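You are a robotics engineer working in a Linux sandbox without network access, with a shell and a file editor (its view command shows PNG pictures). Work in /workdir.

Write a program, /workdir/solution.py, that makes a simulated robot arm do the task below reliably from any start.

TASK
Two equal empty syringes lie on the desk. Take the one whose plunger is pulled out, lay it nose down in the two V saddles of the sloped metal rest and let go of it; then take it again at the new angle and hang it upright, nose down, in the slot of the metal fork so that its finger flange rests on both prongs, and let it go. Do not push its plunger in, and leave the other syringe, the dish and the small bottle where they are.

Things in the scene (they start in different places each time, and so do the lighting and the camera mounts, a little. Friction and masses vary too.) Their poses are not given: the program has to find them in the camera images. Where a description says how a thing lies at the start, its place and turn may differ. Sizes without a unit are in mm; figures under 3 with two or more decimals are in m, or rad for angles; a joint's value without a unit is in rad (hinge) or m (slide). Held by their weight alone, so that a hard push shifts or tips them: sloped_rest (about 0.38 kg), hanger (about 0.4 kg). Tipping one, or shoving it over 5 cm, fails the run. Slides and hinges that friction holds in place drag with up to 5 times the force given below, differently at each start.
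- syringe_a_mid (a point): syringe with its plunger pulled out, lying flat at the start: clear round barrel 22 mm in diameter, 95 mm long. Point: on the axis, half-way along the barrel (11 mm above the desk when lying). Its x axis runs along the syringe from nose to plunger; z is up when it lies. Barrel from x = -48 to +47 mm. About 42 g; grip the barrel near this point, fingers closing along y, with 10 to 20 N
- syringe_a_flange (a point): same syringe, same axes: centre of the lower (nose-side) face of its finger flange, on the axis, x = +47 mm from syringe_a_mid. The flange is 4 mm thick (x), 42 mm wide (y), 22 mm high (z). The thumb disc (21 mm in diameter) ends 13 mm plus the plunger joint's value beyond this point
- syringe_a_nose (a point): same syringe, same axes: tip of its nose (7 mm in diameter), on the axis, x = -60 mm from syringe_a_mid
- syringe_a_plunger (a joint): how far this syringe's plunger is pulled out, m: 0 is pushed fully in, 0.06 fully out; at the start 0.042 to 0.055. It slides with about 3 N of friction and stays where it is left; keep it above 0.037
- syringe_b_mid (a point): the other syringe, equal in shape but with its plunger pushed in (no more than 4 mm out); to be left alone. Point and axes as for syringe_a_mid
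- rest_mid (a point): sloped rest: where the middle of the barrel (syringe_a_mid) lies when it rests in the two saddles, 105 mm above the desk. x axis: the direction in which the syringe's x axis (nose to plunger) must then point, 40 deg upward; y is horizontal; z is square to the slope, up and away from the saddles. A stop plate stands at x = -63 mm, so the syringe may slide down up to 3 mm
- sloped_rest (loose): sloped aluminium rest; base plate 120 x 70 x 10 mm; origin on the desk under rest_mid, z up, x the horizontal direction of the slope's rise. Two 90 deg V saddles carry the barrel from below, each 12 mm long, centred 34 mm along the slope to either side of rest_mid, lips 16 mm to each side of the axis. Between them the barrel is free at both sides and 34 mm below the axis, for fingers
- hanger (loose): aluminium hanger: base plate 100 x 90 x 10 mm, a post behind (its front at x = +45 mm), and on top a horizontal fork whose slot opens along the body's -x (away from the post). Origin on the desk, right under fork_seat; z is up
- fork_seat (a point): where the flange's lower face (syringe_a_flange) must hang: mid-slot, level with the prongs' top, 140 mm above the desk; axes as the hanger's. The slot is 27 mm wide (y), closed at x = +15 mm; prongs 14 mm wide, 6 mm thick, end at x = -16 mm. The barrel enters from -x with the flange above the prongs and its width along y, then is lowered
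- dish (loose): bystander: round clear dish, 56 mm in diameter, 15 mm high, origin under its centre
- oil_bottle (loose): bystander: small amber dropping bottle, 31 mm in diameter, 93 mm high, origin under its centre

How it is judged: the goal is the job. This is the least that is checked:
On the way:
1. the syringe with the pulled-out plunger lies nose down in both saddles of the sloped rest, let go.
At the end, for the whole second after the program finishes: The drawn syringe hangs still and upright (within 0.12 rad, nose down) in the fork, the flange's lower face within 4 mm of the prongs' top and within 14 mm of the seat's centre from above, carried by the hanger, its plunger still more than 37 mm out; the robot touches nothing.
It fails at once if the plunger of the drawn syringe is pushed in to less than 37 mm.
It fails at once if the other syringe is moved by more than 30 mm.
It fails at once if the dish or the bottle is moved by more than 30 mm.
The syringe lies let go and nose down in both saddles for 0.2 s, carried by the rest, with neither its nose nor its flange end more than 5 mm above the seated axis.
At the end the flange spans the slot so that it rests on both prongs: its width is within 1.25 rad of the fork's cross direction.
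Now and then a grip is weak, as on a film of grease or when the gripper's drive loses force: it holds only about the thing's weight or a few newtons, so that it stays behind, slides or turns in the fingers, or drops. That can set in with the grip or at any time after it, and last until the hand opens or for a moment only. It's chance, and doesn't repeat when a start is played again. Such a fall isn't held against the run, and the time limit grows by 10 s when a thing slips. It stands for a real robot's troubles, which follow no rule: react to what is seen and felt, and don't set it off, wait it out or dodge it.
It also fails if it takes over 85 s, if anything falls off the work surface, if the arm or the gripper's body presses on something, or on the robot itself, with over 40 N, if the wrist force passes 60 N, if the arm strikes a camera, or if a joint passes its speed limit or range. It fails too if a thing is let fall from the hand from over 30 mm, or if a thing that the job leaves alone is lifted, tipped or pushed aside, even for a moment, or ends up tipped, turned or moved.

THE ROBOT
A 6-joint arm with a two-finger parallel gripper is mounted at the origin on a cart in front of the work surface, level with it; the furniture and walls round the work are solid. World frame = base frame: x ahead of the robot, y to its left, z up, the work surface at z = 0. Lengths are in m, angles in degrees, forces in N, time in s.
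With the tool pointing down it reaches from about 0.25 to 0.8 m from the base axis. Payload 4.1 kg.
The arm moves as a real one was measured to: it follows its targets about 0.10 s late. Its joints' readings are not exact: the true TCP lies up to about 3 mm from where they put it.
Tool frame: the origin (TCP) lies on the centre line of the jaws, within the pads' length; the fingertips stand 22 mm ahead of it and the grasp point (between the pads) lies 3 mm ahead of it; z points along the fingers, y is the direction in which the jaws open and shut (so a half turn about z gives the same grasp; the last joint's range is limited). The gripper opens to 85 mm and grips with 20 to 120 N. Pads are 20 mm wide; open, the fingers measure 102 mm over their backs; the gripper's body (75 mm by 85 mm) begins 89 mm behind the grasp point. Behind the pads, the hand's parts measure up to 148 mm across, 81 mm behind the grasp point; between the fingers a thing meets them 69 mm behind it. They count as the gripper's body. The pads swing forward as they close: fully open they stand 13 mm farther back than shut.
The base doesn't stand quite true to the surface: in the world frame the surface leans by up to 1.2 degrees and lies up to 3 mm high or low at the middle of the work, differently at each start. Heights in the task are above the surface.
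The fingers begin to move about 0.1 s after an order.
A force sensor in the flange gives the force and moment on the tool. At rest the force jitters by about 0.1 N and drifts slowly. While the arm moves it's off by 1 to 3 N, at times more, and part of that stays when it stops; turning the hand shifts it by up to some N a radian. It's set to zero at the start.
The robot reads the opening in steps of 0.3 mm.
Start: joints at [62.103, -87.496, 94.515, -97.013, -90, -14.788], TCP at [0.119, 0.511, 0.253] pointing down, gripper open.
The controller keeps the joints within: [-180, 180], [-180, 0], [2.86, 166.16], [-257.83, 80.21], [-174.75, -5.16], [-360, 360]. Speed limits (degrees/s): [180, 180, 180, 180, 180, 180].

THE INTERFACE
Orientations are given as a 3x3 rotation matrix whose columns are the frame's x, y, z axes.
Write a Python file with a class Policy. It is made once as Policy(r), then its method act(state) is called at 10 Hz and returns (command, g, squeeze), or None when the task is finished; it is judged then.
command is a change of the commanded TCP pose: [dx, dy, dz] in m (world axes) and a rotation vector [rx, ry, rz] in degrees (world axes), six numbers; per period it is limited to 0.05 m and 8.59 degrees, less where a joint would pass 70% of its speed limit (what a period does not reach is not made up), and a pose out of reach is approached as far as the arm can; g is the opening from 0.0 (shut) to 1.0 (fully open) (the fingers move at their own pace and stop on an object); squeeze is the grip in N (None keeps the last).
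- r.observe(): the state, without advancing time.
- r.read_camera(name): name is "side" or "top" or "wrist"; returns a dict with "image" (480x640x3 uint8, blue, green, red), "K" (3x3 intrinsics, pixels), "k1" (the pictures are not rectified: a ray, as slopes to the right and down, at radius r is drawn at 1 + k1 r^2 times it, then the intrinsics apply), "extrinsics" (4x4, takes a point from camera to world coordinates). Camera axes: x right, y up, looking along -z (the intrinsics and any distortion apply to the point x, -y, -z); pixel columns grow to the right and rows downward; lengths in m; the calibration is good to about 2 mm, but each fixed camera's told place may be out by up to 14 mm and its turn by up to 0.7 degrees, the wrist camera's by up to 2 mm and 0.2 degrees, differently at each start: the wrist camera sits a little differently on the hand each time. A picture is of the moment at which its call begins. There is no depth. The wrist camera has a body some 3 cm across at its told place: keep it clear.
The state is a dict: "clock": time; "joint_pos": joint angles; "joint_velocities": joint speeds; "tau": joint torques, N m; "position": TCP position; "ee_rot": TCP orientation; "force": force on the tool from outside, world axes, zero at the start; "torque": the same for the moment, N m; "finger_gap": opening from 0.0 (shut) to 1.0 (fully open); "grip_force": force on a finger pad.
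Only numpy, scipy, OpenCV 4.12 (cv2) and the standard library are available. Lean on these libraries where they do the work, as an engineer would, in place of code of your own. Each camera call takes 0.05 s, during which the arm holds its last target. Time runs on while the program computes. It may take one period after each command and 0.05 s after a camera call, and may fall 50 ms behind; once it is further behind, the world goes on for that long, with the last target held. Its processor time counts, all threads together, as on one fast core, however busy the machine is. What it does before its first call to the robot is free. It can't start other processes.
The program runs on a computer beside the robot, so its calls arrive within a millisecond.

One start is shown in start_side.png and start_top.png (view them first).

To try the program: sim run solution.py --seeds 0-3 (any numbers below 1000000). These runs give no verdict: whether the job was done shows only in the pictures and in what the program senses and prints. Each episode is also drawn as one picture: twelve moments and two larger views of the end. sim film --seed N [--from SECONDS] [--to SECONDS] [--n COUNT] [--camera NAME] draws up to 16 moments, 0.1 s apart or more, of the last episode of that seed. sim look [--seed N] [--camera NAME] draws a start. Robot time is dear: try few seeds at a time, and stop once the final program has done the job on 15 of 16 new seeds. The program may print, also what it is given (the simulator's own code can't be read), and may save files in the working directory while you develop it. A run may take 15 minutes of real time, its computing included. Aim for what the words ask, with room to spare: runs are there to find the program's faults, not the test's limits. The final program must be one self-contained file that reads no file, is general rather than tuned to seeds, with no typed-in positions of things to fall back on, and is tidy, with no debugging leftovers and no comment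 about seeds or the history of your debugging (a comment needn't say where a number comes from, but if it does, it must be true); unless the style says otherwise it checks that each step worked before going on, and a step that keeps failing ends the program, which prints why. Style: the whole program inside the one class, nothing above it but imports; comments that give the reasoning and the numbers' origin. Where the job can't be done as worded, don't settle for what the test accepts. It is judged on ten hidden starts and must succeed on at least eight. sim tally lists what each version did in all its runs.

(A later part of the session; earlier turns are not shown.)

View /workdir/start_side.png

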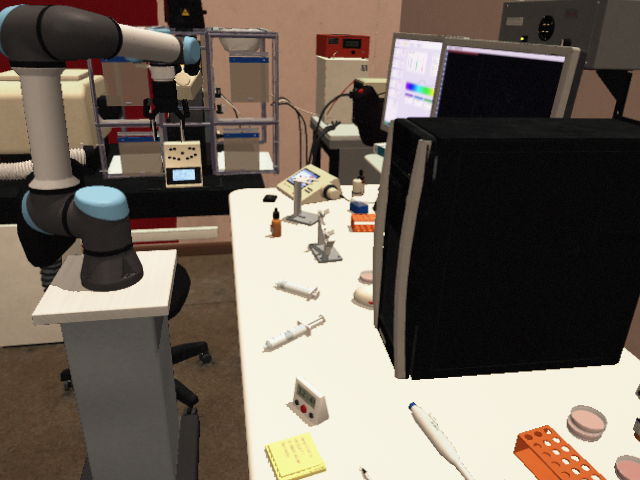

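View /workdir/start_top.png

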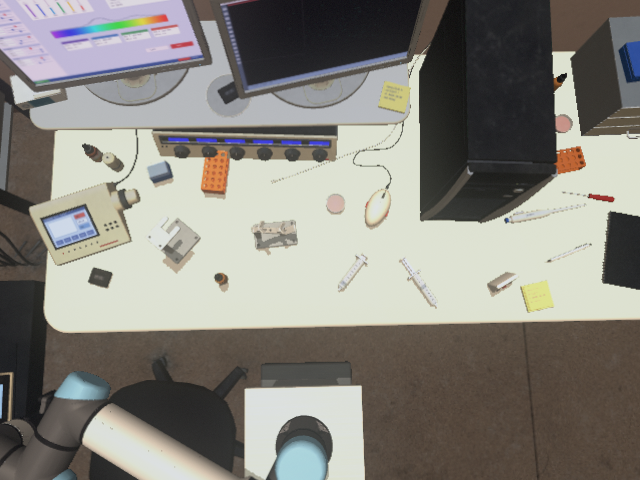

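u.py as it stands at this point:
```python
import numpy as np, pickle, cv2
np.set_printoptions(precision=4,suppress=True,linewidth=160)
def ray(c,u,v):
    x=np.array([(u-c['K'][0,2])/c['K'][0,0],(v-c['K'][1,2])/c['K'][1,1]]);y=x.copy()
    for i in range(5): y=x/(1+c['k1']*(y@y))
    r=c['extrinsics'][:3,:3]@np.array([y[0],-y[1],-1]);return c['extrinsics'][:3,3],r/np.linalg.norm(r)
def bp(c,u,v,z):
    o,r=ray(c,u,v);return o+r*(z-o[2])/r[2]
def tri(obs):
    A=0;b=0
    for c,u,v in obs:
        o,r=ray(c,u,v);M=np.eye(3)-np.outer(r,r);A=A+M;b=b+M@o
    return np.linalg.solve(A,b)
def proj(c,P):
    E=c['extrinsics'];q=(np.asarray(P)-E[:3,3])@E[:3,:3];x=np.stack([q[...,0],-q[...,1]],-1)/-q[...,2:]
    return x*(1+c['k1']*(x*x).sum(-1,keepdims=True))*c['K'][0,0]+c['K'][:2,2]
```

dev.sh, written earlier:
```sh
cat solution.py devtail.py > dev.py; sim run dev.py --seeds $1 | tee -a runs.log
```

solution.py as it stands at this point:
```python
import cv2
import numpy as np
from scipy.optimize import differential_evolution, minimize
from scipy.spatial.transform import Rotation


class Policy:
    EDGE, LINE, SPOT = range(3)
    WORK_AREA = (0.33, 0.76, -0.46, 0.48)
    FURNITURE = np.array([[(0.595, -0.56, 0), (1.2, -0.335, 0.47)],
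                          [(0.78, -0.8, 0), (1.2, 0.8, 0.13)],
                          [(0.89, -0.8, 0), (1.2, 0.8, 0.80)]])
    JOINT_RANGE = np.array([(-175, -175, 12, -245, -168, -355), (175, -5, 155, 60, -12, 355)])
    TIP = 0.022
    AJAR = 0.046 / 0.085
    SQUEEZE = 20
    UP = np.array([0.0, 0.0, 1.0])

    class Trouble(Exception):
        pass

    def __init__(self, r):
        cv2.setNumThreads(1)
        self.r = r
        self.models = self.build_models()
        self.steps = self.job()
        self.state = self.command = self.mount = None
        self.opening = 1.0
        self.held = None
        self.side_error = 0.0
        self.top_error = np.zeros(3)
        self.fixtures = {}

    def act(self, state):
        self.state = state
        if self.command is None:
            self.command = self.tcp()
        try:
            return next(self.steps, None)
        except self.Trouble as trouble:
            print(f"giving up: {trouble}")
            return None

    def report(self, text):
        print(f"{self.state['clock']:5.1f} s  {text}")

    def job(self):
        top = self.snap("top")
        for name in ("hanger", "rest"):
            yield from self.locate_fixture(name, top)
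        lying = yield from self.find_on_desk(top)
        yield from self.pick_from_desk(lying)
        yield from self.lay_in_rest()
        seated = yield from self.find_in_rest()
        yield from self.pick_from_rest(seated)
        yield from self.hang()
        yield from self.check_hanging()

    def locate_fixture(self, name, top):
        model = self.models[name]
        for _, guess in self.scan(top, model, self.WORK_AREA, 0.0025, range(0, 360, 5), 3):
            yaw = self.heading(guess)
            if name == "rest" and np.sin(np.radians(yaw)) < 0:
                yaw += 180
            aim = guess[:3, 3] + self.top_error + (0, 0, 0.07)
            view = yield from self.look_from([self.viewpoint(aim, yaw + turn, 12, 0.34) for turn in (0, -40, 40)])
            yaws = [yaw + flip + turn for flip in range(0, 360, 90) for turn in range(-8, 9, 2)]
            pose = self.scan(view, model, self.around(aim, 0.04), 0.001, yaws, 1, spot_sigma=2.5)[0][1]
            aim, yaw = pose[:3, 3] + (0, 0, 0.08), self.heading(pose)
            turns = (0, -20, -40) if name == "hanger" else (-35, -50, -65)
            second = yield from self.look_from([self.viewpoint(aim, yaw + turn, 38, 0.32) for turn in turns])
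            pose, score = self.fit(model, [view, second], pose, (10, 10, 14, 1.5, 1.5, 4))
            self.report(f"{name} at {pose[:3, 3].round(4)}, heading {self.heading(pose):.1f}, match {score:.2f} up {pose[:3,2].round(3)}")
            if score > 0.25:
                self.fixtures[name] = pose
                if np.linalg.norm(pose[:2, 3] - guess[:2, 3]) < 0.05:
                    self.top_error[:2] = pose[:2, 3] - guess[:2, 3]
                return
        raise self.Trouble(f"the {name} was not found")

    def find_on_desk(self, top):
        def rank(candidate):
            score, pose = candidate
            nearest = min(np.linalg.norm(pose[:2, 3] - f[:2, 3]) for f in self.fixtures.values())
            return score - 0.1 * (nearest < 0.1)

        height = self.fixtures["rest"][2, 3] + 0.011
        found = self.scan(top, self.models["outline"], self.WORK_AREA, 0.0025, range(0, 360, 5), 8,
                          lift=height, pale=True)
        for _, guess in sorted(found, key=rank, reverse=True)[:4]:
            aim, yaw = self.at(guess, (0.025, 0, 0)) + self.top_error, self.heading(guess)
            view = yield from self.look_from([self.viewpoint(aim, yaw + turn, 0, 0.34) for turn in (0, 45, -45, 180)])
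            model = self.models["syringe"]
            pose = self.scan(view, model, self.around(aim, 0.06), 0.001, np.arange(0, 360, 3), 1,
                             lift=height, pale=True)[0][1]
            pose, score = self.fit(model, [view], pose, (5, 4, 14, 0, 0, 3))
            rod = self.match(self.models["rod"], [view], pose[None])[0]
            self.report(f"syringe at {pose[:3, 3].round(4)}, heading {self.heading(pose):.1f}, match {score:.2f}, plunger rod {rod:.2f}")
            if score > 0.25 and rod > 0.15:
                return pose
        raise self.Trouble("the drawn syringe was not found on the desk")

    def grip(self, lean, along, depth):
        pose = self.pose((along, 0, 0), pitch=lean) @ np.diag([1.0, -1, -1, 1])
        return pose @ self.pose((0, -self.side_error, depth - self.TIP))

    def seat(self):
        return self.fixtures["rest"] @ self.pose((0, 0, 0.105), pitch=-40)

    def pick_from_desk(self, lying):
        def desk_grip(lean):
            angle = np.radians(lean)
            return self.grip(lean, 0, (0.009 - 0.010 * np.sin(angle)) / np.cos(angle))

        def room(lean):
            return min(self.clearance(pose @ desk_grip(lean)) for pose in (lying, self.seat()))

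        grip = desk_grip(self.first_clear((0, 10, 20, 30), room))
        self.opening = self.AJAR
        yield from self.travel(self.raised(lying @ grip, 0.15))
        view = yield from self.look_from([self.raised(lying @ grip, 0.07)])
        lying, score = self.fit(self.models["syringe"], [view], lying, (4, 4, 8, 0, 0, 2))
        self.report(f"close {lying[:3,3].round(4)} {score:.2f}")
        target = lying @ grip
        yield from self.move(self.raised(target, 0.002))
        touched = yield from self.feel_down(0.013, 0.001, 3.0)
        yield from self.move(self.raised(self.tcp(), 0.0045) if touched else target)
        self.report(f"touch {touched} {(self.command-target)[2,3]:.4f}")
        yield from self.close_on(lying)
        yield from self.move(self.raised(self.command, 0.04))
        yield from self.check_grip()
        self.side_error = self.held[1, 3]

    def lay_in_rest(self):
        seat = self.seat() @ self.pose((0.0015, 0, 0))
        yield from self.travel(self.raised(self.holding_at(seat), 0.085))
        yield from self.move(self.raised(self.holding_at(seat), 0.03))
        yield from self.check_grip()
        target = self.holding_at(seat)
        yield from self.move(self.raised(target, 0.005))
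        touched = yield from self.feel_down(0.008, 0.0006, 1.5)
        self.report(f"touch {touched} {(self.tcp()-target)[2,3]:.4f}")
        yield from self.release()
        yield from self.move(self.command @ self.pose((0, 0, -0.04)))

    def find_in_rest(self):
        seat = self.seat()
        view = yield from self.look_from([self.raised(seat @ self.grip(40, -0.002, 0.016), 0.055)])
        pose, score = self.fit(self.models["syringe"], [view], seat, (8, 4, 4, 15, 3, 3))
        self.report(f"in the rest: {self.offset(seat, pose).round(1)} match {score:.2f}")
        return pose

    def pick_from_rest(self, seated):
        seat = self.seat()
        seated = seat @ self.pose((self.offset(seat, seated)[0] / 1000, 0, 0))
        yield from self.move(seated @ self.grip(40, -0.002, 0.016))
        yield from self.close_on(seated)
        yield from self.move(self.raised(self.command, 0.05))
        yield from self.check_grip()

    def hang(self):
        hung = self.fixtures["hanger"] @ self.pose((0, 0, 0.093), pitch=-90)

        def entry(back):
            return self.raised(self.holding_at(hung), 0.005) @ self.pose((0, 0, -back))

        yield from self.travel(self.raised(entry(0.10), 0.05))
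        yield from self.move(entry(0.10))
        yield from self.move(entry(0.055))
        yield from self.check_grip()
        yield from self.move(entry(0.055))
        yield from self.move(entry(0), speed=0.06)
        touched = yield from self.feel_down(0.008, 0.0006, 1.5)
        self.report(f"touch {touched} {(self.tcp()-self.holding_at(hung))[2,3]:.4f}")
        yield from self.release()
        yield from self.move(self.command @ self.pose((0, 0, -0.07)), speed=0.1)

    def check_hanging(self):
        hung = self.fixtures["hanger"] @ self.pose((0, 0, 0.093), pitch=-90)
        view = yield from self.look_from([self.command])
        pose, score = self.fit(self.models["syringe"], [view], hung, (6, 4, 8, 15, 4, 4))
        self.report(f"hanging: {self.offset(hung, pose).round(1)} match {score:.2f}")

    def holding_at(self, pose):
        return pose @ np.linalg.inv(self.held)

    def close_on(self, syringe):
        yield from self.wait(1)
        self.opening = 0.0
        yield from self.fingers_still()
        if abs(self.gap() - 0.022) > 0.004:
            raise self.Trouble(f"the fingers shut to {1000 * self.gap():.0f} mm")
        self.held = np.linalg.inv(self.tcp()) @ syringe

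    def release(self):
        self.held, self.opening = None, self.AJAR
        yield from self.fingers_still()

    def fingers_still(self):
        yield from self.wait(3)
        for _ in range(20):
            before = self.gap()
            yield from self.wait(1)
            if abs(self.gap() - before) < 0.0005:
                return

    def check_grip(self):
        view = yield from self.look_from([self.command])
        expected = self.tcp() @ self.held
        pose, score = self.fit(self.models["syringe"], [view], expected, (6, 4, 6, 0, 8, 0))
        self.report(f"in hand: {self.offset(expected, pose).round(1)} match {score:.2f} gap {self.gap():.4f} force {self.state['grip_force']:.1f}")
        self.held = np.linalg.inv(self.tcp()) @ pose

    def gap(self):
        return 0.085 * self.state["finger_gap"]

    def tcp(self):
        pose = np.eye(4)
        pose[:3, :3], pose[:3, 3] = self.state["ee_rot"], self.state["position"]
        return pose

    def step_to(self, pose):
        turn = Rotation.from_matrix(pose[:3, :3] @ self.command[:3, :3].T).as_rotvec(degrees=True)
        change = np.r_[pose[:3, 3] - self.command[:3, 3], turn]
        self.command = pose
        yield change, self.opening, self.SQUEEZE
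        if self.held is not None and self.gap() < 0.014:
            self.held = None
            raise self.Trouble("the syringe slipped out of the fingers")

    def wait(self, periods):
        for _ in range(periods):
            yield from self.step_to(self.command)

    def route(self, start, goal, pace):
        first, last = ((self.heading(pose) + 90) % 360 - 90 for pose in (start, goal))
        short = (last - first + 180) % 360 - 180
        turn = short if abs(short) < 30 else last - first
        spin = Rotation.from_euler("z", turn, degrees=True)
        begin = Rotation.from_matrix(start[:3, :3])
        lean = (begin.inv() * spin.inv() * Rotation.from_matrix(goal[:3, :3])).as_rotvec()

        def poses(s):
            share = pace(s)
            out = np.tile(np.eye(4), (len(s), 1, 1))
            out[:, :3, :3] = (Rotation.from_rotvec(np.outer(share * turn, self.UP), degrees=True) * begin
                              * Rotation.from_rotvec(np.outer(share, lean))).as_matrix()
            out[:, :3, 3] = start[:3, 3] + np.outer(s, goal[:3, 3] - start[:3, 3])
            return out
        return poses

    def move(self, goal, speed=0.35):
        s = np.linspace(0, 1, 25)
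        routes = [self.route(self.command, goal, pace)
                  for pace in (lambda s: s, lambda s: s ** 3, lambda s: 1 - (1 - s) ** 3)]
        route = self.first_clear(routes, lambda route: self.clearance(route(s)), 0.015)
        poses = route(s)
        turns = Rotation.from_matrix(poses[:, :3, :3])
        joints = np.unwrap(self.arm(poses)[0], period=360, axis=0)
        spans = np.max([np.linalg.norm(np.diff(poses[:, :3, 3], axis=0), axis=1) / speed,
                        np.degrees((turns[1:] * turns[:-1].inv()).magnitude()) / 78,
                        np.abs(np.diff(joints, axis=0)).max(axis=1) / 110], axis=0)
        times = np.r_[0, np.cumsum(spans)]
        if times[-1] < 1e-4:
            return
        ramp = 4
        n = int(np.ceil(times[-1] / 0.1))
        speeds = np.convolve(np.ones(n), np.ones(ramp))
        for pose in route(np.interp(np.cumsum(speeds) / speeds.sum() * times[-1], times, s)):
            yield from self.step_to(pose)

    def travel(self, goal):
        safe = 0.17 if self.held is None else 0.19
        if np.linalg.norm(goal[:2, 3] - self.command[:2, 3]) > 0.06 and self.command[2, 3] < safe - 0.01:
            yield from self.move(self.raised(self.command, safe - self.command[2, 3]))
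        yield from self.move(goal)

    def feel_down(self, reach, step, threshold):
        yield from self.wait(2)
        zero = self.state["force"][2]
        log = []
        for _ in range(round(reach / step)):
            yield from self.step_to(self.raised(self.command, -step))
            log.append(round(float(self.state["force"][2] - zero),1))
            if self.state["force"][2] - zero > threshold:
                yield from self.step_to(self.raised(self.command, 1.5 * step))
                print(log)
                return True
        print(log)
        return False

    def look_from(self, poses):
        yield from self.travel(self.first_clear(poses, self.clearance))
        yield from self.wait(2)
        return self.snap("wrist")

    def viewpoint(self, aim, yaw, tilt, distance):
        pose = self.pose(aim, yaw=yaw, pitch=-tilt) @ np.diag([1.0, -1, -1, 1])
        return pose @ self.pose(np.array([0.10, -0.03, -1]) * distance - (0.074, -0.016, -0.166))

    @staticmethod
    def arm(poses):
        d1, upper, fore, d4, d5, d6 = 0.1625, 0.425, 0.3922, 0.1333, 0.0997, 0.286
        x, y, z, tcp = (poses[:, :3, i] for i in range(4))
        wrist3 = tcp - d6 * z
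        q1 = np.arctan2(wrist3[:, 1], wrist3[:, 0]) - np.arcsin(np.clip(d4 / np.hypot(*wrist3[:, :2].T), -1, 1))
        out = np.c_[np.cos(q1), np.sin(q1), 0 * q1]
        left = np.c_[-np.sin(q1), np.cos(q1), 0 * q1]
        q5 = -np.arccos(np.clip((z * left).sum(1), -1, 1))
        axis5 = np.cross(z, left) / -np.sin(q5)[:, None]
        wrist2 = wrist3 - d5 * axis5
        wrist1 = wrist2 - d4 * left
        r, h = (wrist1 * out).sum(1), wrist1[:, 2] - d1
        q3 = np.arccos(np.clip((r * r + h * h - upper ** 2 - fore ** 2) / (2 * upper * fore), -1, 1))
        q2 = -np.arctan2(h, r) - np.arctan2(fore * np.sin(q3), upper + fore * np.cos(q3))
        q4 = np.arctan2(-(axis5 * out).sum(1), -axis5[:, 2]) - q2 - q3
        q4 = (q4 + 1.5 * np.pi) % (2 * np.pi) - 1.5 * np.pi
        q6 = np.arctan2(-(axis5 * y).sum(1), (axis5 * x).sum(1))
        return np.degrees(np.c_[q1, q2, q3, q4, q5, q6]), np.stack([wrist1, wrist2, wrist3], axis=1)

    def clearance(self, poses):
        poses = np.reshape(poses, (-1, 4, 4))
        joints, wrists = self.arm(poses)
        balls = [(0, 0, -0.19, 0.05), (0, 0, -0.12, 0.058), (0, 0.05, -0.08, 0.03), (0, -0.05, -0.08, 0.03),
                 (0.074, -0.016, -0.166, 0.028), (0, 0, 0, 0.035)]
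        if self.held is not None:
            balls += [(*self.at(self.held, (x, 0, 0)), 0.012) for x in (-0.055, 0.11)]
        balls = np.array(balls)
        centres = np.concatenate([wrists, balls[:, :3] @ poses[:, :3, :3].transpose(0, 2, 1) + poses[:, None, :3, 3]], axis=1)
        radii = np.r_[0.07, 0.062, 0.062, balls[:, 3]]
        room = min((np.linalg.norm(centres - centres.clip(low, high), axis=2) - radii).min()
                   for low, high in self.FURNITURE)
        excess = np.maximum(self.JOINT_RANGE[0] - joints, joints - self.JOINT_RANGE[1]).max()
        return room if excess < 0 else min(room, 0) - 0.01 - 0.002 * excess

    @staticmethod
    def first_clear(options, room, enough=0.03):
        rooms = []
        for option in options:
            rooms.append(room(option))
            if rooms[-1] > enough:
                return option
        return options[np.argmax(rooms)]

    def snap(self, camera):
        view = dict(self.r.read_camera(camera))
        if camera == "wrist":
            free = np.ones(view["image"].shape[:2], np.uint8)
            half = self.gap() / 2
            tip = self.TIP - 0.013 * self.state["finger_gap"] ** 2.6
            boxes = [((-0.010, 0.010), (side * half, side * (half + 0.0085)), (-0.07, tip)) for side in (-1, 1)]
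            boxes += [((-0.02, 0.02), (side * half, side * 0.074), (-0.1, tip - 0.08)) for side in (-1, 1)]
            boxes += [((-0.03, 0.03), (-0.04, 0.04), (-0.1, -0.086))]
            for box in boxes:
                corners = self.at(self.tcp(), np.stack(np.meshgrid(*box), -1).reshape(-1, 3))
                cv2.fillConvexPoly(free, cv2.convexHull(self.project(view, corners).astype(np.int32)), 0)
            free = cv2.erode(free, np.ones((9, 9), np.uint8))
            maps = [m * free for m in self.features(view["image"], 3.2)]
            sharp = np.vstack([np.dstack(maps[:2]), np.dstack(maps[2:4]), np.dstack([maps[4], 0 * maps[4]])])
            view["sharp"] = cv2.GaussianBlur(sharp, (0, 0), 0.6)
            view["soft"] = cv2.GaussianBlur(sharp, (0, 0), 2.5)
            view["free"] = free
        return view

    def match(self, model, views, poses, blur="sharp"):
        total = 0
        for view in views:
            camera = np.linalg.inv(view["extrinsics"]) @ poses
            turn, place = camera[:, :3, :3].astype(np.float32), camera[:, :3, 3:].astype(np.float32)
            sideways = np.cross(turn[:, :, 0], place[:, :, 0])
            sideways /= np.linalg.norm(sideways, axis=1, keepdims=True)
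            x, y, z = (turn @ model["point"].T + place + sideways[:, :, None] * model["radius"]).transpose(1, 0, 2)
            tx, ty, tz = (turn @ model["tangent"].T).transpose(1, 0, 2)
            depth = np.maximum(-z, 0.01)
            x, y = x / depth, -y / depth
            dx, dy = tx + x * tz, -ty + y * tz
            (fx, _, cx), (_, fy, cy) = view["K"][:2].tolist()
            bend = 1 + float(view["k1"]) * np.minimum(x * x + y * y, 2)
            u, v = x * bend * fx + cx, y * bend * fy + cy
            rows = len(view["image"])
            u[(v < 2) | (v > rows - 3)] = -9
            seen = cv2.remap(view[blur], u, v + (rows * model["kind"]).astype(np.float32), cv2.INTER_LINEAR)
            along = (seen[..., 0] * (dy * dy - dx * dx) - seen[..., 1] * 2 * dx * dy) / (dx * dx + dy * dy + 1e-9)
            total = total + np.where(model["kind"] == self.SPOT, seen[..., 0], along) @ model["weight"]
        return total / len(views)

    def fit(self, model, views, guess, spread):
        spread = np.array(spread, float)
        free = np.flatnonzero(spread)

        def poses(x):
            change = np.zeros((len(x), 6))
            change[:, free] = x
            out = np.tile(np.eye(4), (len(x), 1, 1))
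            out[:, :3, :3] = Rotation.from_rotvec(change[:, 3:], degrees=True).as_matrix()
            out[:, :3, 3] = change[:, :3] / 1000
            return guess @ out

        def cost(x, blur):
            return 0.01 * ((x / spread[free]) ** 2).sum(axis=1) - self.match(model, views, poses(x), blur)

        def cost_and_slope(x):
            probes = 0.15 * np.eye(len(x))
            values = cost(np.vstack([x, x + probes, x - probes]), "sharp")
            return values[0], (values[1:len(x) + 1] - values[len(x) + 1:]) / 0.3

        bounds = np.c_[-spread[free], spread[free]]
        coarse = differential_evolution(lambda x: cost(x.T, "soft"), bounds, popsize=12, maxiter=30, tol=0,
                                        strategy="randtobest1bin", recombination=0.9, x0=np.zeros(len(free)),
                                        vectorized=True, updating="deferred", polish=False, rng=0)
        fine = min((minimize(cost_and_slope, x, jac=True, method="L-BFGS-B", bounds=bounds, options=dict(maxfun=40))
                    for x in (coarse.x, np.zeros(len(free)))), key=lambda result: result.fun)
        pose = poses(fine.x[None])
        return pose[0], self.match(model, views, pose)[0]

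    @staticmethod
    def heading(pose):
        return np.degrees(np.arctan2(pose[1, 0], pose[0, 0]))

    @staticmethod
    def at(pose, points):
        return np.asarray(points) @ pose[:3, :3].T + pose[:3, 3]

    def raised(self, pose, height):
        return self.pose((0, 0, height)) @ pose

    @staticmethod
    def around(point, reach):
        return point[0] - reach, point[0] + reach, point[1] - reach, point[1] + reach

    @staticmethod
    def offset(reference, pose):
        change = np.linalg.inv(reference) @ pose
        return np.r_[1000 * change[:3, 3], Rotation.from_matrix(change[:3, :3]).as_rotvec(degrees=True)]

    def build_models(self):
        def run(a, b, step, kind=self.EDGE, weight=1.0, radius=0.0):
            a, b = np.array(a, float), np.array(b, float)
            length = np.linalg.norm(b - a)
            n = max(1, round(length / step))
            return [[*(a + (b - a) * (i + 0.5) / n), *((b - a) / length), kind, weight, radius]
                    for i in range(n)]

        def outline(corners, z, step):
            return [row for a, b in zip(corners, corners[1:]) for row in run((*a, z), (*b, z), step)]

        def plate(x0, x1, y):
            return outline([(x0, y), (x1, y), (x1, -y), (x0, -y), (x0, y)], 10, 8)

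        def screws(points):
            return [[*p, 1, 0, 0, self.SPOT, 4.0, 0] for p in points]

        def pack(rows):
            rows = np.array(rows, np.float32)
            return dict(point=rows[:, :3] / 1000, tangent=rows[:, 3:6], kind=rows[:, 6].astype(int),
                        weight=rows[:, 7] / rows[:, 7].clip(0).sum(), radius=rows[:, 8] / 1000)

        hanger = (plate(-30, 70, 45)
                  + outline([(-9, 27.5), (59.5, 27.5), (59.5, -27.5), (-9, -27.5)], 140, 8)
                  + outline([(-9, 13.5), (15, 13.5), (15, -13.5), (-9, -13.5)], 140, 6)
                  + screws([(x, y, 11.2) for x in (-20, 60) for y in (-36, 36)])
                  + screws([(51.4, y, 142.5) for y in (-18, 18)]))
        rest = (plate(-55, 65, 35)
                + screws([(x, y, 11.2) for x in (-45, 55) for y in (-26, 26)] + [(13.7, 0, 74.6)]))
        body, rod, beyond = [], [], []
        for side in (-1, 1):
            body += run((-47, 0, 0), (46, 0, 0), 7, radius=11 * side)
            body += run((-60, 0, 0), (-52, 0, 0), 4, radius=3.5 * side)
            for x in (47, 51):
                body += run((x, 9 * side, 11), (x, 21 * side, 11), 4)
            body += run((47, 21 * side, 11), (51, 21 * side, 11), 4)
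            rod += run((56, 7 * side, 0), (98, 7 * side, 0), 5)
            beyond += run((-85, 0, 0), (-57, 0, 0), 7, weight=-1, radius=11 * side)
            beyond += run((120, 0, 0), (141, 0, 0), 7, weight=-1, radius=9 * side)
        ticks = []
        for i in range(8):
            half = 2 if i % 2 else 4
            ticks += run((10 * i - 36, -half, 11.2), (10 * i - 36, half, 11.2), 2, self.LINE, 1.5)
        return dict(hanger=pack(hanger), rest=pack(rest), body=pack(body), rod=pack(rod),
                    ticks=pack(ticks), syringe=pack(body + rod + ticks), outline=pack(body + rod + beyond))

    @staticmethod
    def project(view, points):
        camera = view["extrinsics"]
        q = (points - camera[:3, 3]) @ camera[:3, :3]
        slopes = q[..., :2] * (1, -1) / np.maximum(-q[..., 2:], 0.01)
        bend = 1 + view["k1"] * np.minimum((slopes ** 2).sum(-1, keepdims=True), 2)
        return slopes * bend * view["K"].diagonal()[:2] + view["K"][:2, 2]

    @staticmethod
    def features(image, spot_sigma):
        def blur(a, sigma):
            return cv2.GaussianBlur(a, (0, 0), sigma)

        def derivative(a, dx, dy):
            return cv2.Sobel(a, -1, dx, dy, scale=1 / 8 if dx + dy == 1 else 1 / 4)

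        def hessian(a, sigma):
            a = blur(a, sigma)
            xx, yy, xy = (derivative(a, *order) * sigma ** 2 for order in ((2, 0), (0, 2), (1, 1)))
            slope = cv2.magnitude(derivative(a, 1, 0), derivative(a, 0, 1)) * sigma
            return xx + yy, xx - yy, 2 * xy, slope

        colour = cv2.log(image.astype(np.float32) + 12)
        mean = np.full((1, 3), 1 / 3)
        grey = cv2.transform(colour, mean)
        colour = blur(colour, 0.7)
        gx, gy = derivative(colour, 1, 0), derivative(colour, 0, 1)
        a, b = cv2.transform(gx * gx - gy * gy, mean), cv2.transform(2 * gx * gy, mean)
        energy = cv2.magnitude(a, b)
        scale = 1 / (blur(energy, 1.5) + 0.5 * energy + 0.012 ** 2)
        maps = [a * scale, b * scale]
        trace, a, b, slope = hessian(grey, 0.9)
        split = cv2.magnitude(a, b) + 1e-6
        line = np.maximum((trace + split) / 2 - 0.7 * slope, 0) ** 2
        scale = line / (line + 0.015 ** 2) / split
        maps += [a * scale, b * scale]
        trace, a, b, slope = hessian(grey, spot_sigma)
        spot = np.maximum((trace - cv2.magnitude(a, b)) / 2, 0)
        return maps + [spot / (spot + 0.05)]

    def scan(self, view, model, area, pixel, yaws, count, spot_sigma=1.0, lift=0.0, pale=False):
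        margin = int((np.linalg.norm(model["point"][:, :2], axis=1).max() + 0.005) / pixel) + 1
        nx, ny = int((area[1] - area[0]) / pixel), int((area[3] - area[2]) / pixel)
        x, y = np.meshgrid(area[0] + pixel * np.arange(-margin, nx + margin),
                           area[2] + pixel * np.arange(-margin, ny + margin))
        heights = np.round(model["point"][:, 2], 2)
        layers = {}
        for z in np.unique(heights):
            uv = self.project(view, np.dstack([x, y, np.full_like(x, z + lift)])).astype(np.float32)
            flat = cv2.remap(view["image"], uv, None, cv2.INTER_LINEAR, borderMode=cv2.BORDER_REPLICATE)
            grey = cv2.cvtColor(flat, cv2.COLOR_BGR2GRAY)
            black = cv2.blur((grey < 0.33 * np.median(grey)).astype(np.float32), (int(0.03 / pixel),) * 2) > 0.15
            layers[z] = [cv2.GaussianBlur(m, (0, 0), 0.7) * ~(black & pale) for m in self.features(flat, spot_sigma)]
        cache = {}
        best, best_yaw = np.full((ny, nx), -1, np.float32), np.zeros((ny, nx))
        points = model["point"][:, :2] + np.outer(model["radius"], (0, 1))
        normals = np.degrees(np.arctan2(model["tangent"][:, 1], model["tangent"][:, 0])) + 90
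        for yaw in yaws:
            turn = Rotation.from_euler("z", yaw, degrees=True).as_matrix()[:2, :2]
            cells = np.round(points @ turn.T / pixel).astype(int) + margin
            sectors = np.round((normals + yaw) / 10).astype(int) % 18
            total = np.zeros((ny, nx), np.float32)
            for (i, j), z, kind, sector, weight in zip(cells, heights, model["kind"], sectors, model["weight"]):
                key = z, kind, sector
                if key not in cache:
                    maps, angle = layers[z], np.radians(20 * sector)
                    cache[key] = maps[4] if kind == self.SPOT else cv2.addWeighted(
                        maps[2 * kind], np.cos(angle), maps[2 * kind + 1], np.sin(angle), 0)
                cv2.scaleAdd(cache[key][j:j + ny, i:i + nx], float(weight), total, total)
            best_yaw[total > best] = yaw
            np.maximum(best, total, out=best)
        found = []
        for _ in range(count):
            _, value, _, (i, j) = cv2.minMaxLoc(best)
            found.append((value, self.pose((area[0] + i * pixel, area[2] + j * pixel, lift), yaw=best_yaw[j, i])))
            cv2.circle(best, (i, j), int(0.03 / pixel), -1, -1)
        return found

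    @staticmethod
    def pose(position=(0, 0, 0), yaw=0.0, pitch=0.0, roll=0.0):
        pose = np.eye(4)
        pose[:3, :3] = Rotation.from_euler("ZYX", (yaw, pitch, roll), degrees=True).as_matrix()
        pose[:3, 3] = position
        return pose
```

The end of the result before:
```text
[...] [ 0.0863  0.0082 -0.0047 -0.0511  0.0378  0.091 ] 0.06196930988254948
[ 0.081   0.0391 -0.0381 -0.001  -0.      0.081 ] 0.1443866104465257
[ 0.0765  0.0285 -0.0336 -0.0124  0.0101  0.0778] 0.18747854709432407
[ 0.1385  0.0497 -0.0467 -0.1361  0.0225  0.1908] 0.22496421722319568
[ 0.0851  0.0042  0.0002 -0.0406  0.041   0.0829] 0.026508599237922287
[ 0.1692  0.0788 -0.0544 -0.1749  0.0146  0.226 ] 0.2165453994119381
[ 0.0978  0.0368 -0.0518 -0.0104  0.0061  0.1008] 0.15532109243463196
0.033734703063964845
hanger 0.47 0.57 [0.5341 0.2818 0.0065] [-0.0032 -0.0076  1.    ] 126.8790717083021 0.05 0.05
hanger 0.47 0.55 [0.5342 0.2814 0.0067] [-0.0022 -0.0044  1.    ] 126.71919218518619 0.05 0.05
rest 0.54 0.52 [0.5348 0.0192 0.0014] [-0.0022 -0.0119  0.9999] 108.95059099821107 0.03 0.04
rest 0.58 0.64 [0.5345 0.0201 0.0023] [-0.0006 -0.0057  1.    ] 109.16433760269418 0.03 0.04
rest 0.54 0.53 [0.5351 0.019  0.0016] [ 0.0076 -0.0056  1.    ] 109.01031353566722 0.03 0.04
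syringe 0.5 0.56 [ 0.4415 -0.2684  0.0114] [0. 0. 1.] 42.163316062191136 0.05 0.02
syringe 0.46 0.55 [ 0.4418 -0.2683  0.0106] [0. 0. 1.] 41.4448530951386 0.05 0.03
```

```bash
cd /workdir; cat > show.py <<'E'
from u import *
import sys,solution
def load(tag):
    out=[]
    with open(f'data/log_{tag}.pkl','rb') as f:
        while True:
            try: out.append(pickle.load(f))
            except EOFError: return out
p=solution.Policy(None)
def draw(v,name,T,col=(0,0,255),k=1.5):
    im=cv2.resize(cv2.convertScaleAbs(v['image'],alpha=1.2),None,fx=k,fy=k,interpolation=cv2.INTER_CUBIC);m=p.models[name]
    c=(v['extrinsics'][:3,3]-T[:3,3])@T[:3,:3];n=np.array([0,c[2],-c[1]]);n/=np.linalg.norm(n)
    for q in p.project(v,p.at(T,m['point']+np.outer(m['radius'],n))): cv2.circle(im,tuple(np.int32(((q+.5)*k-.5)*8)),8,col,-1,shift=3)
    return im
if __name__=='__main__':
    L=load(sys.argv[1]);V=[x[1] for x in L if x[0]=='view'];I=[]
    for x in L:
        if x[0]=='fit':
            f=x[1]
            for i in f['ids']:
                im=draw(V[i],f['name'],f['out'][0])[:620,230:780].copy();cv2.putText(im,f"{i} t={f['clock']:.1f} {f['out'][1]:.2f}",(5,25),0,.8,(0,255,0),2);I.append(im)
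    if len(sys.argv)>2: I=I[int(sys.argv[2]):][:12]
    while len(I)%4: I.append(0*I[0])
    cv2.imwrite('m.png',np.vstack([np.hstack(I[i:i+4]) for i in range(0,len(I),4)]))
E
sh dev.sh 0; python3 show.py $(grep TAG runs.log | tail -1 | awk '{print $2}')
```

View /workdir/m.png

```text
seed 0: ran (28.29 s, 0.44 s of it while the program computed)
  peaks (forces smoothed over 0.04 s; joint_speed as a share of its limit): {'wrist_N': 18.08, 'joint_speed': 0.43}
  printed:
    TAG 504.921
      3.2 s  hanger at [0.5342 0.2817 0.0065], heading 127.3, match 0.60 up [-0.005 -0.006  1.   ]
      5.7 s  rest at [0.5348 0.019  0.0031], heading 109.1, match 0.57 up [-0.003 -0.011  1.   ]
      7.1 s  syringe at [ 0.4411 -0.2682  0.0113], heading 42.2, match 0.56, plunger rod 0.69
      8.4 s  close [ 0.4408 -0.2686  0.0102] 0.59
    [0.1, 0.1, -0.3, 0.1, -0.1, 12.8]
     10.3 s  touch True 0.0016
     11.5 s  in hand: [-0.6 -0.4 -0.2  0.   1.   0. ] match 0.41 gap 0.0201 force 20.8
     14.3 s  in hand: [ 0.6  0.2  1.2 -0.  -0.7  0. ] match 0.42 gap 0.0201 force 20.8
    [0.4, 0.5, 0.2, 0.2, 0.4, 1.6]
     15.7 s  touch True 0.0018
     17.7 s  in the rest: [-3.7 -0.  -0.5  3.6  0.5 -0.6] match 0.51
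     19.4 s  in hand: [-2.8 -1.  -1.4  0.   0.9 -0. ] match 0.31 gap 0.0204 force 21.9
     22.1 s  in hand: [-1.  -0.2 -0.3  0.   0.5 -0. ] match 0.31 gap 0.0204 force 21.9
    [0.3, 0.5, 0.9, 1.1, 1.0, 1.0, 1.1, 1.0, 0.7, 0.6, 0.8, 0.8, 0.6]
     25.3 s  touch False -0.0023
     26.9 s  hanging: [-2.7  0.7  0.5  4.9  0.4 -0.2] match 0.53
seed 0 drawn, picture: /workdir/pics/film_5_0.png
1 run
```

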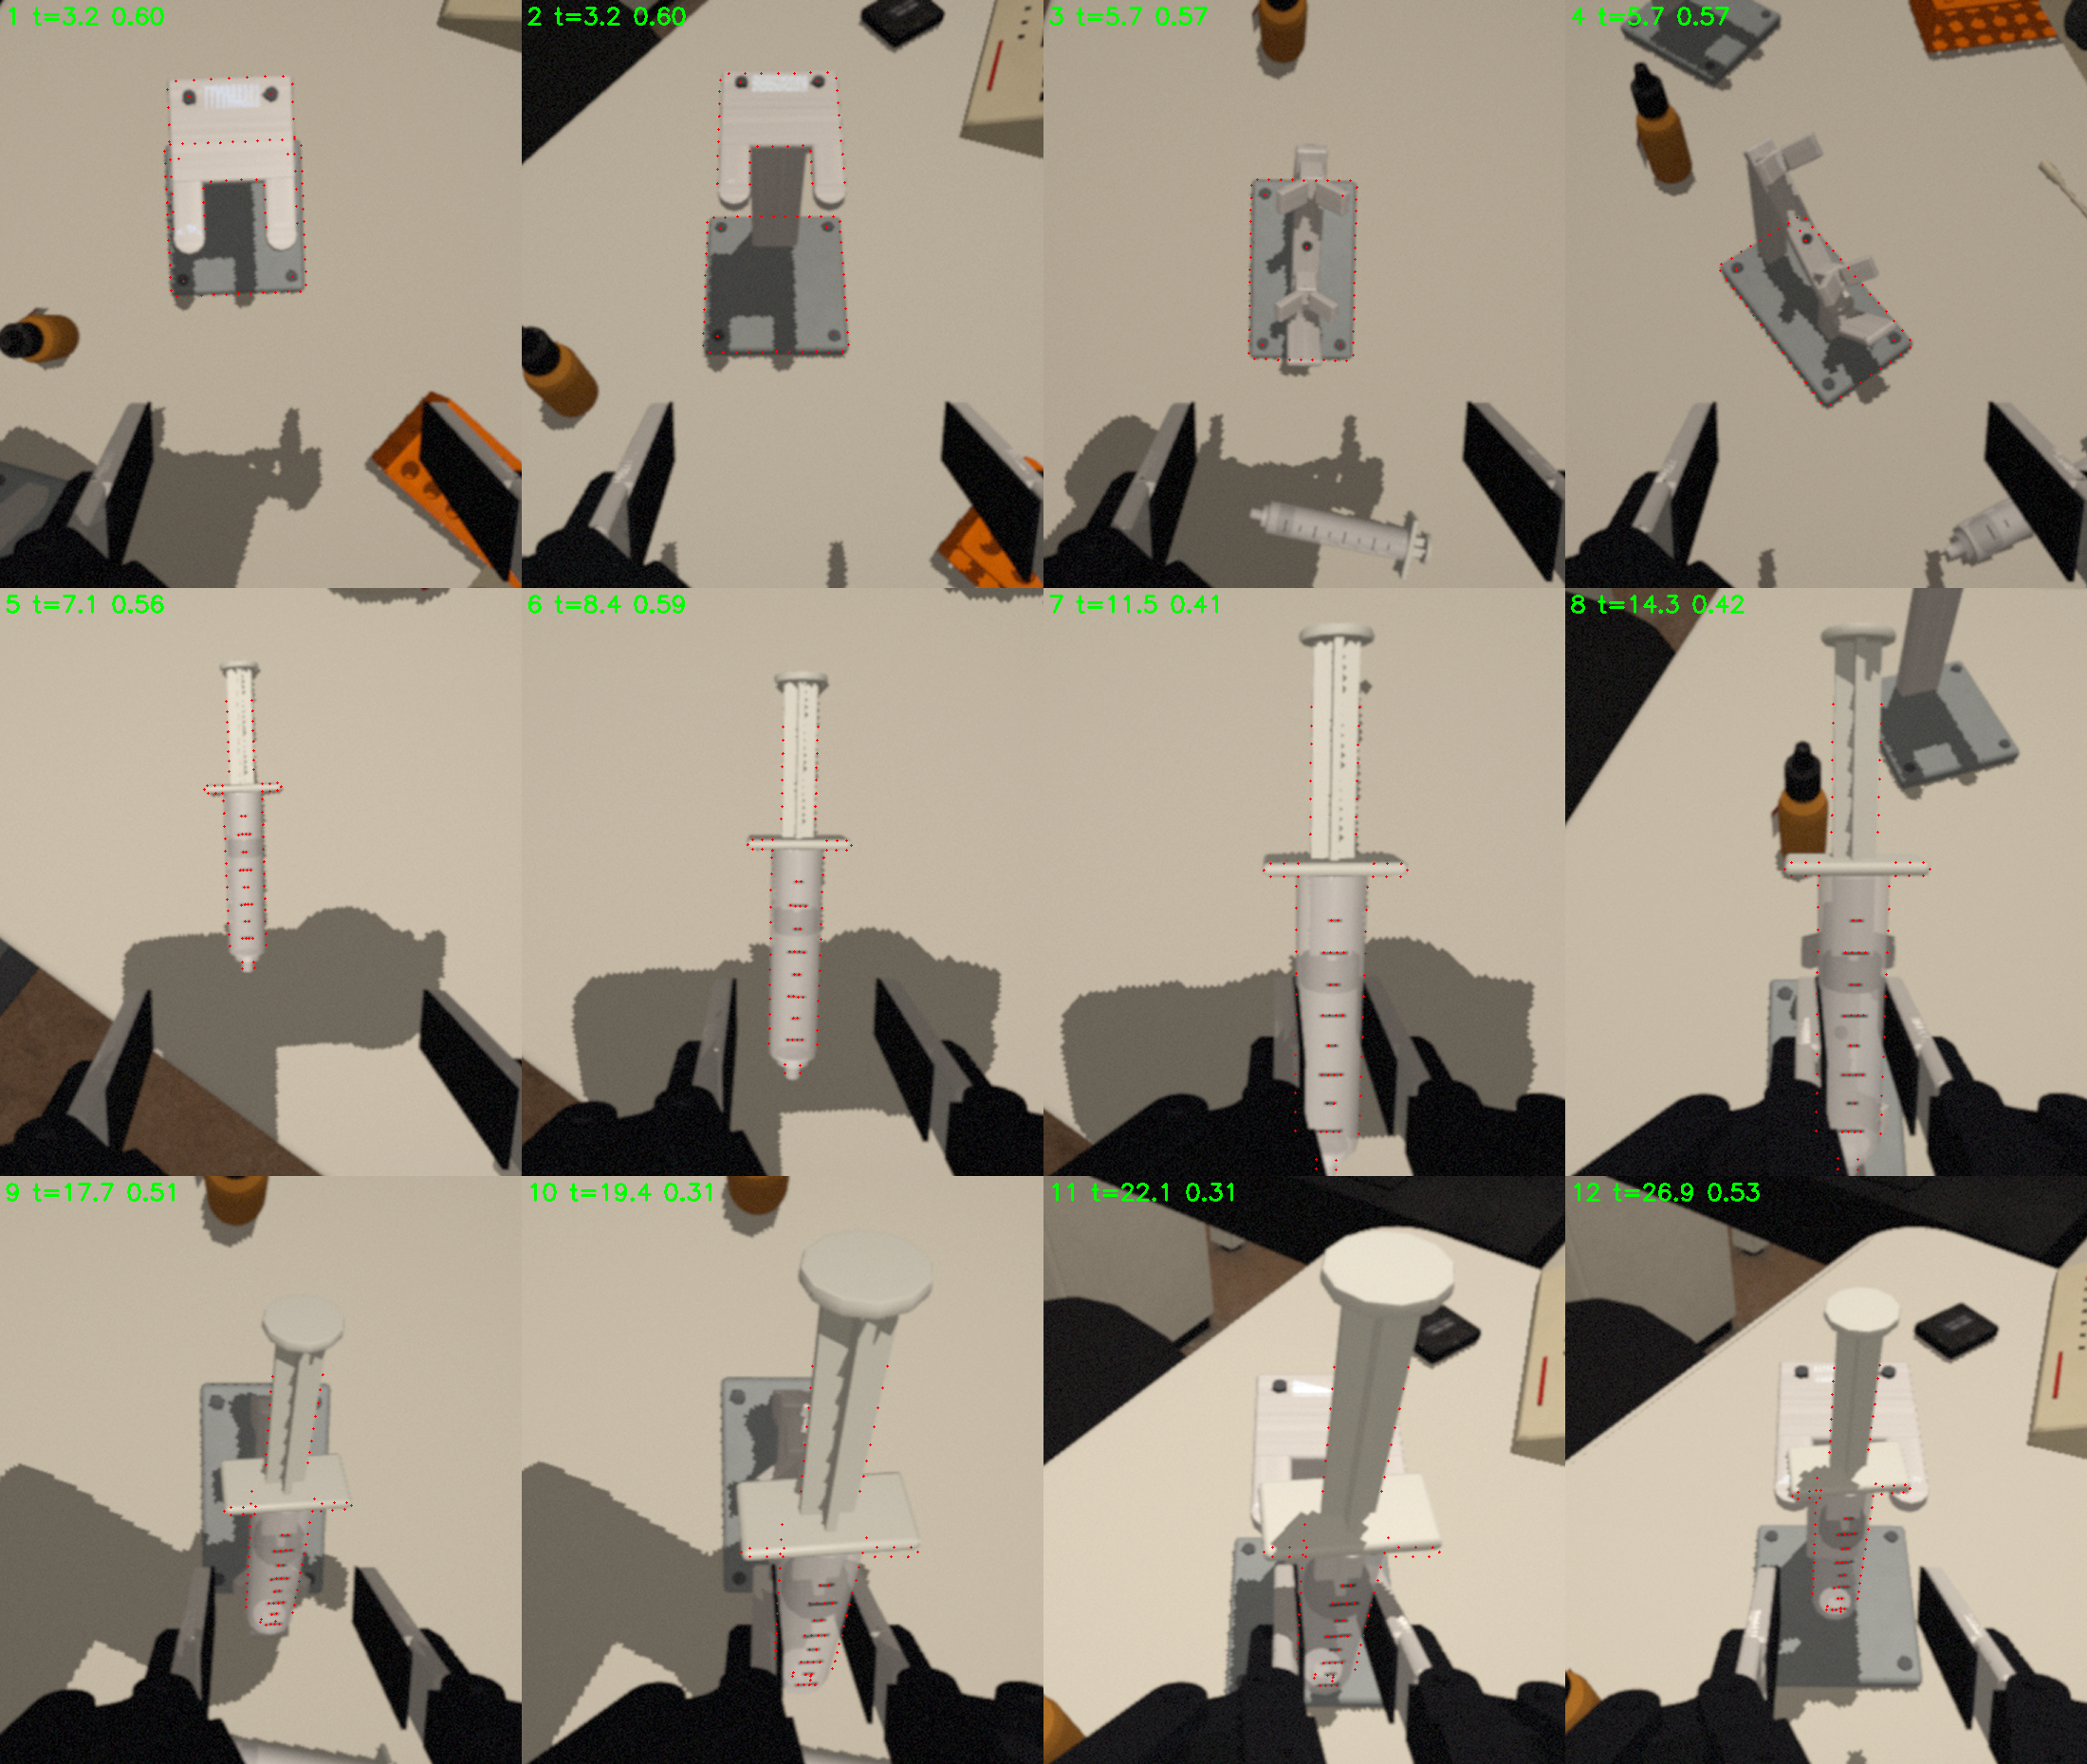

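```bash
cd /workdir; python3 - <<'E'
s=open('solution.py').read()
def sub(a,b):
    global s
    assert s.count(a)==1,(a,s.count(a)); s=s.replace(a,b)
def between(a,b,new):
    global s
    i=s.index(a);j=s.index(b,i); s=s[:i]+new+s[j:]
sub("body, rod, beyond = [], [], []","body, rod, beyond, back = [], [], [], []")
sub("        ticks = []\n","""            back += run((51, 21 * side, -10), (51, 21 * side, 10), 4)
            back += run((51, 10 * side, -11), (51, 21 * side, -11), 3)
        ticks = []
""")
sub("body=pack(body), rod=pack(rod),\n                    ticks=pack(ticks), syringe=pack(body + rod + ticks)","rod=pack(rod), flat=pack(body + rod + ticks),\n                    syringe=pack(body + rod + ticks + back)")
sub('            model = self.models["syringe"]\n','            model = self.models["flat"]\n')
sub('self.fit(self.models["syringe"], [view], lying,','self.fit(self.models["flat"], [view], lying,')
sub("(6, 4, 6, 0, 8, 0)","(6, 3, 5, 10, 8, 1)")
sub("self.feel_down(0.013, 0.001, 3.0)","self.feel_down(0.010, 0.0005, 2.5)")
sub("self.raised(target, 0.002)","self.raised(target, 0.001)")
sub("self.raised(self.tcp(), 0.0045) if touched else target","self.raised(self.tcp(), 0.004) if touched else self.command")
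open('solution.py','w').write(s)
E
cat > t3.py <<'E'
from show import *
class R:
    def read_camera(s,n): return s.c
p.r=R()
def view(raw): p.r.c=raw;p.state=raw['st'];return p.snap('wrist')
if __name__=='__main__':
  L=load('504.921');V=[x[1] for x in L if x[0]=='view']
  for x in L:
    if x[0]=='fit' and x[1]['ids'][0]>6:
        f=x[1];v=view(V[f['ids'][0]]);P,s=p.fit(p.models['syringe'],[v],f['guess'],(8,3,5,12,8,1))
        print(f['ids'],p.offset(f['guess'],P).round(1),s,p.offset(p.tcp(),P)[:3].round(1))
E
python3 t3.py; sh dev.sh 1-6
```

```text
[7] [-0.4 -0.3 -0.   0.2  0.2  0.2] 0.44853738 [-0.4  0.1 14.8]
[8] [ 0.  -0.1  0.2  0.   0.1  0.1] 0.41345614 [-0.6  0.2 14.8]
[9] [-7.  -0.4 -2.3  3.3  0.9 -0.5] 0.5097939 [-3.2  0.1 66. ]
[10] [-1.4 -0.2 -0.8  5.1  0.5 -0.4] 0.34337443 [0.9 0.2 6.4]
[11] [-1.3  0.4 -0.5  4.8 -0.1 -0.4] 0.38723132 [-0.4  0.5  8.9]
[12] [-6.3  0.4 -1.7  5.2  1.1 -0.3] 0.5212062 [-1.9  0.7 82.1]
seed 1: ran (29.92 s, 0.47 s of it while the program computed)
  peaks (forces smoothed over 0.04 s; joint_speed as a share of its limit): {'wrist_N': 8.44, 'joint_speed': 0.38}
  printed:
    TAG 504.921
      3.3 s  hanger at [ 0.5957  0.3148 -0.0006], heading 123.8, match 0.56 up [0.014 0.001 1.   ]
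      6.1 s  rest at [0.4436 0.0455 0.0015], heading 95.5, match 0.59 up [ 0.01  -0.001  1.   ]
      7.9 s  syringe at [ 0.4638 -0.394   0.0098], heading 49.9, match 0.54, plunger rod 0.72
      9.3 s  close [ 0.4635 -0.3936  0.0121] 0.55
    [0.7, 0.3, 0.6, 0.8, 0.8, 0.2, 0.3, 0.7, 7.4]
     11.4 s  touch True 0.0012
     12.6 s  in hand: [-2.4  0.8 -1.6 -2.7  7.1 -0.6] match 0.44 gap 0.0201 force 20.8
     15.7 s  in hand: [-0.  -0.2  0.   0.1 -0.3  0. ] match 0.39 gap 0.0201 force 20.9
    [0.0, -0.4, 0.2, 0.3, -0.1, 0.1, 1.0, 1.9]
     17.2 s  touch True 0.0006
     19.2 s  in the rest: [-7.2  0.2 -2.9 10.2  2.1 -1. ] match 0.47
     21.0 s  in hand: [ 1.1  0.2 -1.8 10.   2.7 -0.6] match 0.28 gap 0.0204 force 22.1
     23.7 s  in hand: [-0.8  0.4 -0.3  2.3 -0.7 -0. ] match 0.38 gap 0.0204 force 22.1
    [0.4, 0.3, -0.1, 0.3, -0.2, 0.1, -0.3, -0.2, -0.3, 0.4, 0.6, 0.7, 0.2]
     27.0 s  touch False -0.0023
     28.6 s  hanging: [-4.4 -0.7 -1.  -1.   0.7 -0.3] match 0.47
seed 2: ran (31.07 s, 0.53 s of it while the program computed)
  peaks (forces smoothed over 0.04 s; joint_speed as a share of its limit): {'wrist_N': 14.72, 'joint_speed': 0.6}
  printed:
    TAG 504.921
      3.1 s  hanger at [0.54   0.3758 0.0062], heading 130.0, match 0.59 up [-0.01  -0.012  1.   ]
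      6.0 s  rest at [0.426  0.0913 0.0004], heading 99.1, match 0.58 up [-0.006 -0.011  1.   ]
      8.1 s  syringe at [ 0.4753 -0.0532  0.007 ], heading -37.5, match 0.52, plunger rod 0.75
      9.4 s  close [ 0.475  -0.0537  0.0079] 0.58
    [-0.2, 0.2, -0.3, -0.1, 0.2, 0.4, 11.6]
     11.4 s  touch True 0.0022
     12.6 s  in hand: [-0.4  0.8 -0.7  1.   5.7 -0.9] match 0.45 gap 0.0201 force 20.3
     16.2 s  in hand: [-0.1 -0.3  0.  -0.2  0.1  0.6] match 0.41 gap 0.0201 force 20.3
    [-0.1, -0.2, -0.5, -0.4, -0.1, -1.1, -0.7, -0.5, -0.4, -0.0, 1.2, 2.8]
     18.2 s  touch True -0.0018
     20.2 s  in the rest: [-6.4  0.4 -2.3  1.4  0.5  0. ] match 0.47
     21.9 s  in hand: [-2.6 -0.6 -3.7 -1.5  4.3 -0.2] match 0.43 gap 0.0201 force 26.5
     24.8 s  in hand: [-0.8 -0.1 -0.3 -0.   0.2 -0.1] match 0.42 gap 0.0201 force 26.5
    [0.6, 0.4, -0.1, -0.1, -0.1, 0.4, 0.4, 0.5, 0.5, 1.0, 0.6, 0.3, 0.6]
     28.0 s  touch False -0.0023
     29.7 s  hanging: [-4.5 -0.   0.3  0.7  0.6 -0.2] match 0.50
seed 3: ran (33.17 s, 0.52 s of it while the program computed)
  peaks (forces smoothed over 0.04 s; joint_speed as a share of its limit): {'wrist_N': 11.88, 'joint_speed': 0.6}
  printed:
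    TAG 504.921
      3.5 s  hanger at [0.6347 0.3333 0.0049], heading 139.5, match 0.61 up [-0.022 -0.003  1.   ]
      6.3 s  rest at [0.6308 0.0266 0.0011], heading 109.1, match 0.57 up [-0.02  -0.005  1.   ]
      9.8 s  syringe at [ 0.5281 -0.2202  0.01  ], heading -97.4, match 0.57, plunger rod 0.67
     11.1 s  close [ 0.5279 -0.2201  0.0083] 0.58
    [0.1, -0.0, 0.4, 0.3, 0.2, 0.3, 0.1, 0.3, 0.4, -0.1, 2.0, 9.7]
     13.7 s  touch True -0.0002
     14.9 s  in hand: [-1.9  0.1 -2.2 -1.1  6.8 -0.3] match 0.49 gap 0.0201 force 20.8
     18.9 s  in hand: [-0.1  0.2  0.2  1.8 -0.   0.2] match 0.40 gap 0.0201 force 20.8
    [0.3, 0.6, 0.9, 2.1]
     20.1 s  touch True 0.0031
     22.2 s  in the rest: [-4.6  1.9 -1.4  3.8  1.6 -2.1] match 0.52
     23.9 s  in hand: [-0.7  0.5 -1.6  3.3  1.8 -0.4] match 0.35 gap 0.0204 force 22.0
     27.0 s  in hand: [-2.3 -0.3 -1.   0.7 -0.1  0. ] match 0.41 gap 0.0204 force 22.0
    [0.3, 0.3, 0.2, 0.8, 1.0, 0.6, 0.7, 1.0, 1.0, 1.5, 4.4]
     30.1 s  touch True -0.0049
     31.8 s  hanging: [-5.5  4.  -7.7 -4.4  0.6  2.4] match 0.30
seed 4: ran (29.67 s, 0.53 s of it while the program computed)
  peaks (forces smoothed over 0.04 s; joint_speed as a share of its limit): {'wrist_N': 17.95, 'joint_speed': 0.49}
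  printed:
    TAG 504.921
      3.2 s  hanger at [0.5676 0.3255 0.0023], heading 123.3, match 0.57 up [0.008 0.002 1.   ]
      5.7 s  rest at [0.496  0.147  0.0049], heading 117.1, match 0.57 up [ 0.007 -0.004  1.   ]
      7.4 s  syringe at [ 0.5097 -0.0495  0.0125], heading 16.3, match 0.53, plunger rod 0.55
      8.7 s  close [ 0.5092 -0.0498  0.0115] 0.55
    [-0.0, -0.4, -0.3, -0.2, 0.3, 14.3]
     10.7 s  touch True 0.0028
     11.9 s  in hand: [ 0.   0.4  0.2  0.1  1.3 -0.2] match 0.47 gap 0.0201 force 20.7
     15.1 s  in hand: [ 0.  -0.1  0.  -0.2 -0.1  0.1] match 0.43 gap 0.0201 force 20.7
    [0.3, -0.3, -0.2, -0.4, -1.0, -0.7, 0.1, -0.6, -0.3, -0.4, -0.6, -0.4, -0.1]
     17.1 s  touch False -0.0023
     19.1 s  in the rest: [-4.9 -0.3 -4.   2.2  0.5 -0.2] match 0.44
     20.8 s  in hand: [-2.3 -0.2 -4.8  1.5  0.7 -0.5] match 0.35 gap 0.0204 force 21.7
     23.5 s  in hand: [-2.6 -0.2 -1.2  0.   0.   0.2] match 0.40 gap 0.0204 force 21.7
    [0.2, -0.0, 0.1, 0.4, 1.0, 0.7, 0.9, 0.5, -0.1, -0.2, -0.3, 0.6, 0.5]
     26.7 s  touch False -0.0023
     28.3 s  hanging: [-4.6  0.1 -0.4  1.8  0.8 -0.4] match 0.48
seed 5: ran (31.97 s, 0.42 s of it while the program computed)
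  peaks (forces smoothed over 0.04 s; joint_speed as a share of its limit): {'wrist_N': 26.71, 'joint_speed': 0.6}
  printed:
    TAG 504.921
      3.5 s  hanger at [0.5965 0.291  0.0061], heading 138.6, match 0.58 up [-0.001 -0.018  1.   ]
      6.2 s  rest at [0.4769 0.0033 0.0021], heading 114.3, match 0.55 up [ 0.003 -0.005  1.   ]
      9.1 s  syringe at [ 0.4539 -0.3468  0.005 ], heading -86.1, match 0.54, plunger rod 0.66
     10.4 s  close [ 0.4541 -0.3471  0.0043] 0.56
    [0.1, -0.3, 0.3, -0.1, 0.5, 0.3, 0.5, 0.5, 0.2, 9.4]
     12.7 s  touch True 0.0007
     13.9 s  in hand: [-0.5  0.2 -0.9 -0.1  2.5 -0.2] match 0.50 gap 0.0201 force 20.8
     18.3 s  in hand: [ 0.1  0.1  0.2 -0.2 -0.9  0.3] match 0.43 gap 0.0201 force 20.8
    [0.3, 0.1, 0.4, 0.2, 0.1, 0.7, 1.7]
     19.8 s  touch True 0.0011
     21.8 s  in the rest: [-8.   1.8 -3.4 -6.5 -0.1  0. ] match 0.45
     23.5 s  in hand: [-2.2 -0.  -4.2 -7.5  5.2  0. ] match 0.37 gap 0.0201 force 26.5
     26.8 s  in hand: [-2.1  0.  -1.1 -0.7  0.2 -0. ] match 0.37 gap 0.0201 force 26.5
    [2.9]
     28.9 s  touch True -0.0030
     30.6 s  hanging: [ 0.5 -2.3  1.6  1.9 -0.7 -1.7] match 0.10
seed 6: ran (28.98 s, 0.43 s of it while the program computed)
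  peaks (forces smoothed over 0.04 s; joint_speed as a share of its limit): {'wrist_N': 8.06, 'joint_speed': 0.49}
  printed:
    TAG 504.921
      3.0 s  hanger at [0.4931 0.3789 0.0059], heading 144.2, match 0.60 up [ 0.008 -0.004  1.   ]
      5.9 s  rest at [0.5601 0.0323 0.0038], heading 111.8, match 0.54 up [0.008 0.003 1.   ]
      7.4 s  syringe at [ 0.451  -0.1885  0.0136], heading 122.8, match 0.53, plunger rod 0.67
      8.7 s  close [ 0.4509 -0.1886  0.0147] 0.58
    [0.5, 0.6, 0.5, 0.4, -0.0, 1.0, 1.0, 0.9, 0.5, 1.0, 1.2, 5.0]
     11.2 s  touch True -0.0005
     12.4 s  in hand: [-0.4  0.2 -0.5  0.2  0.3 -0.2] match 0.44 gap 0.0201 force 20.7
     14.8 s  in hand: [ 0.  -0.3  0.4 -0.   0.1  0.3] match 0.44 gap 0.0201 force 20.7
    [0.2, 0.3, -0.2, -0.2, -0.0, 1.7]
     16.2 s  touch True 0.0018
     18.2 s  in the rest: [-5.5  0.2 -1.1  4.1  0.2 -0.5] match 0.46
     19.9 s  in hand: [-0.7 -0.4 -1.   2.5  0.8 -0.1] match 0.34 gap 0.0204 force 21.7
     22.8 s  in hand: [-2.2 -0.2 -1.   0.8 -0.5  0.1] match 0.38 gap 0.0204 force 21.7
    [0.1, 0.2, 0.3, 0.7, 0.8, 1.3, 1.0, 0.3, 0.0, 0.3, 0.4, -0.2, 0.4]
     26.0 s  touch False -0.0023
     27.6 s  hanging: [-4.7  0.2 -1.4  0.4  0.5 -0.5] match 0.47
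seed 1 drawn, picture: /workdir/pics/film_11_1.png
seed 2 drawn, picture: /workdir/pics/film_11_2.png
seed 3 drawn, picture: /workdir/pics/film_11_3.png
seed 4 drawn, picture: /workdir/pics/film_11_4.png
seed 5 drawn, picture: /workdir/pics/film_11_5.png
seed 6 drawn, picture: /workdir/pics/film_11_6.png
6 run
```

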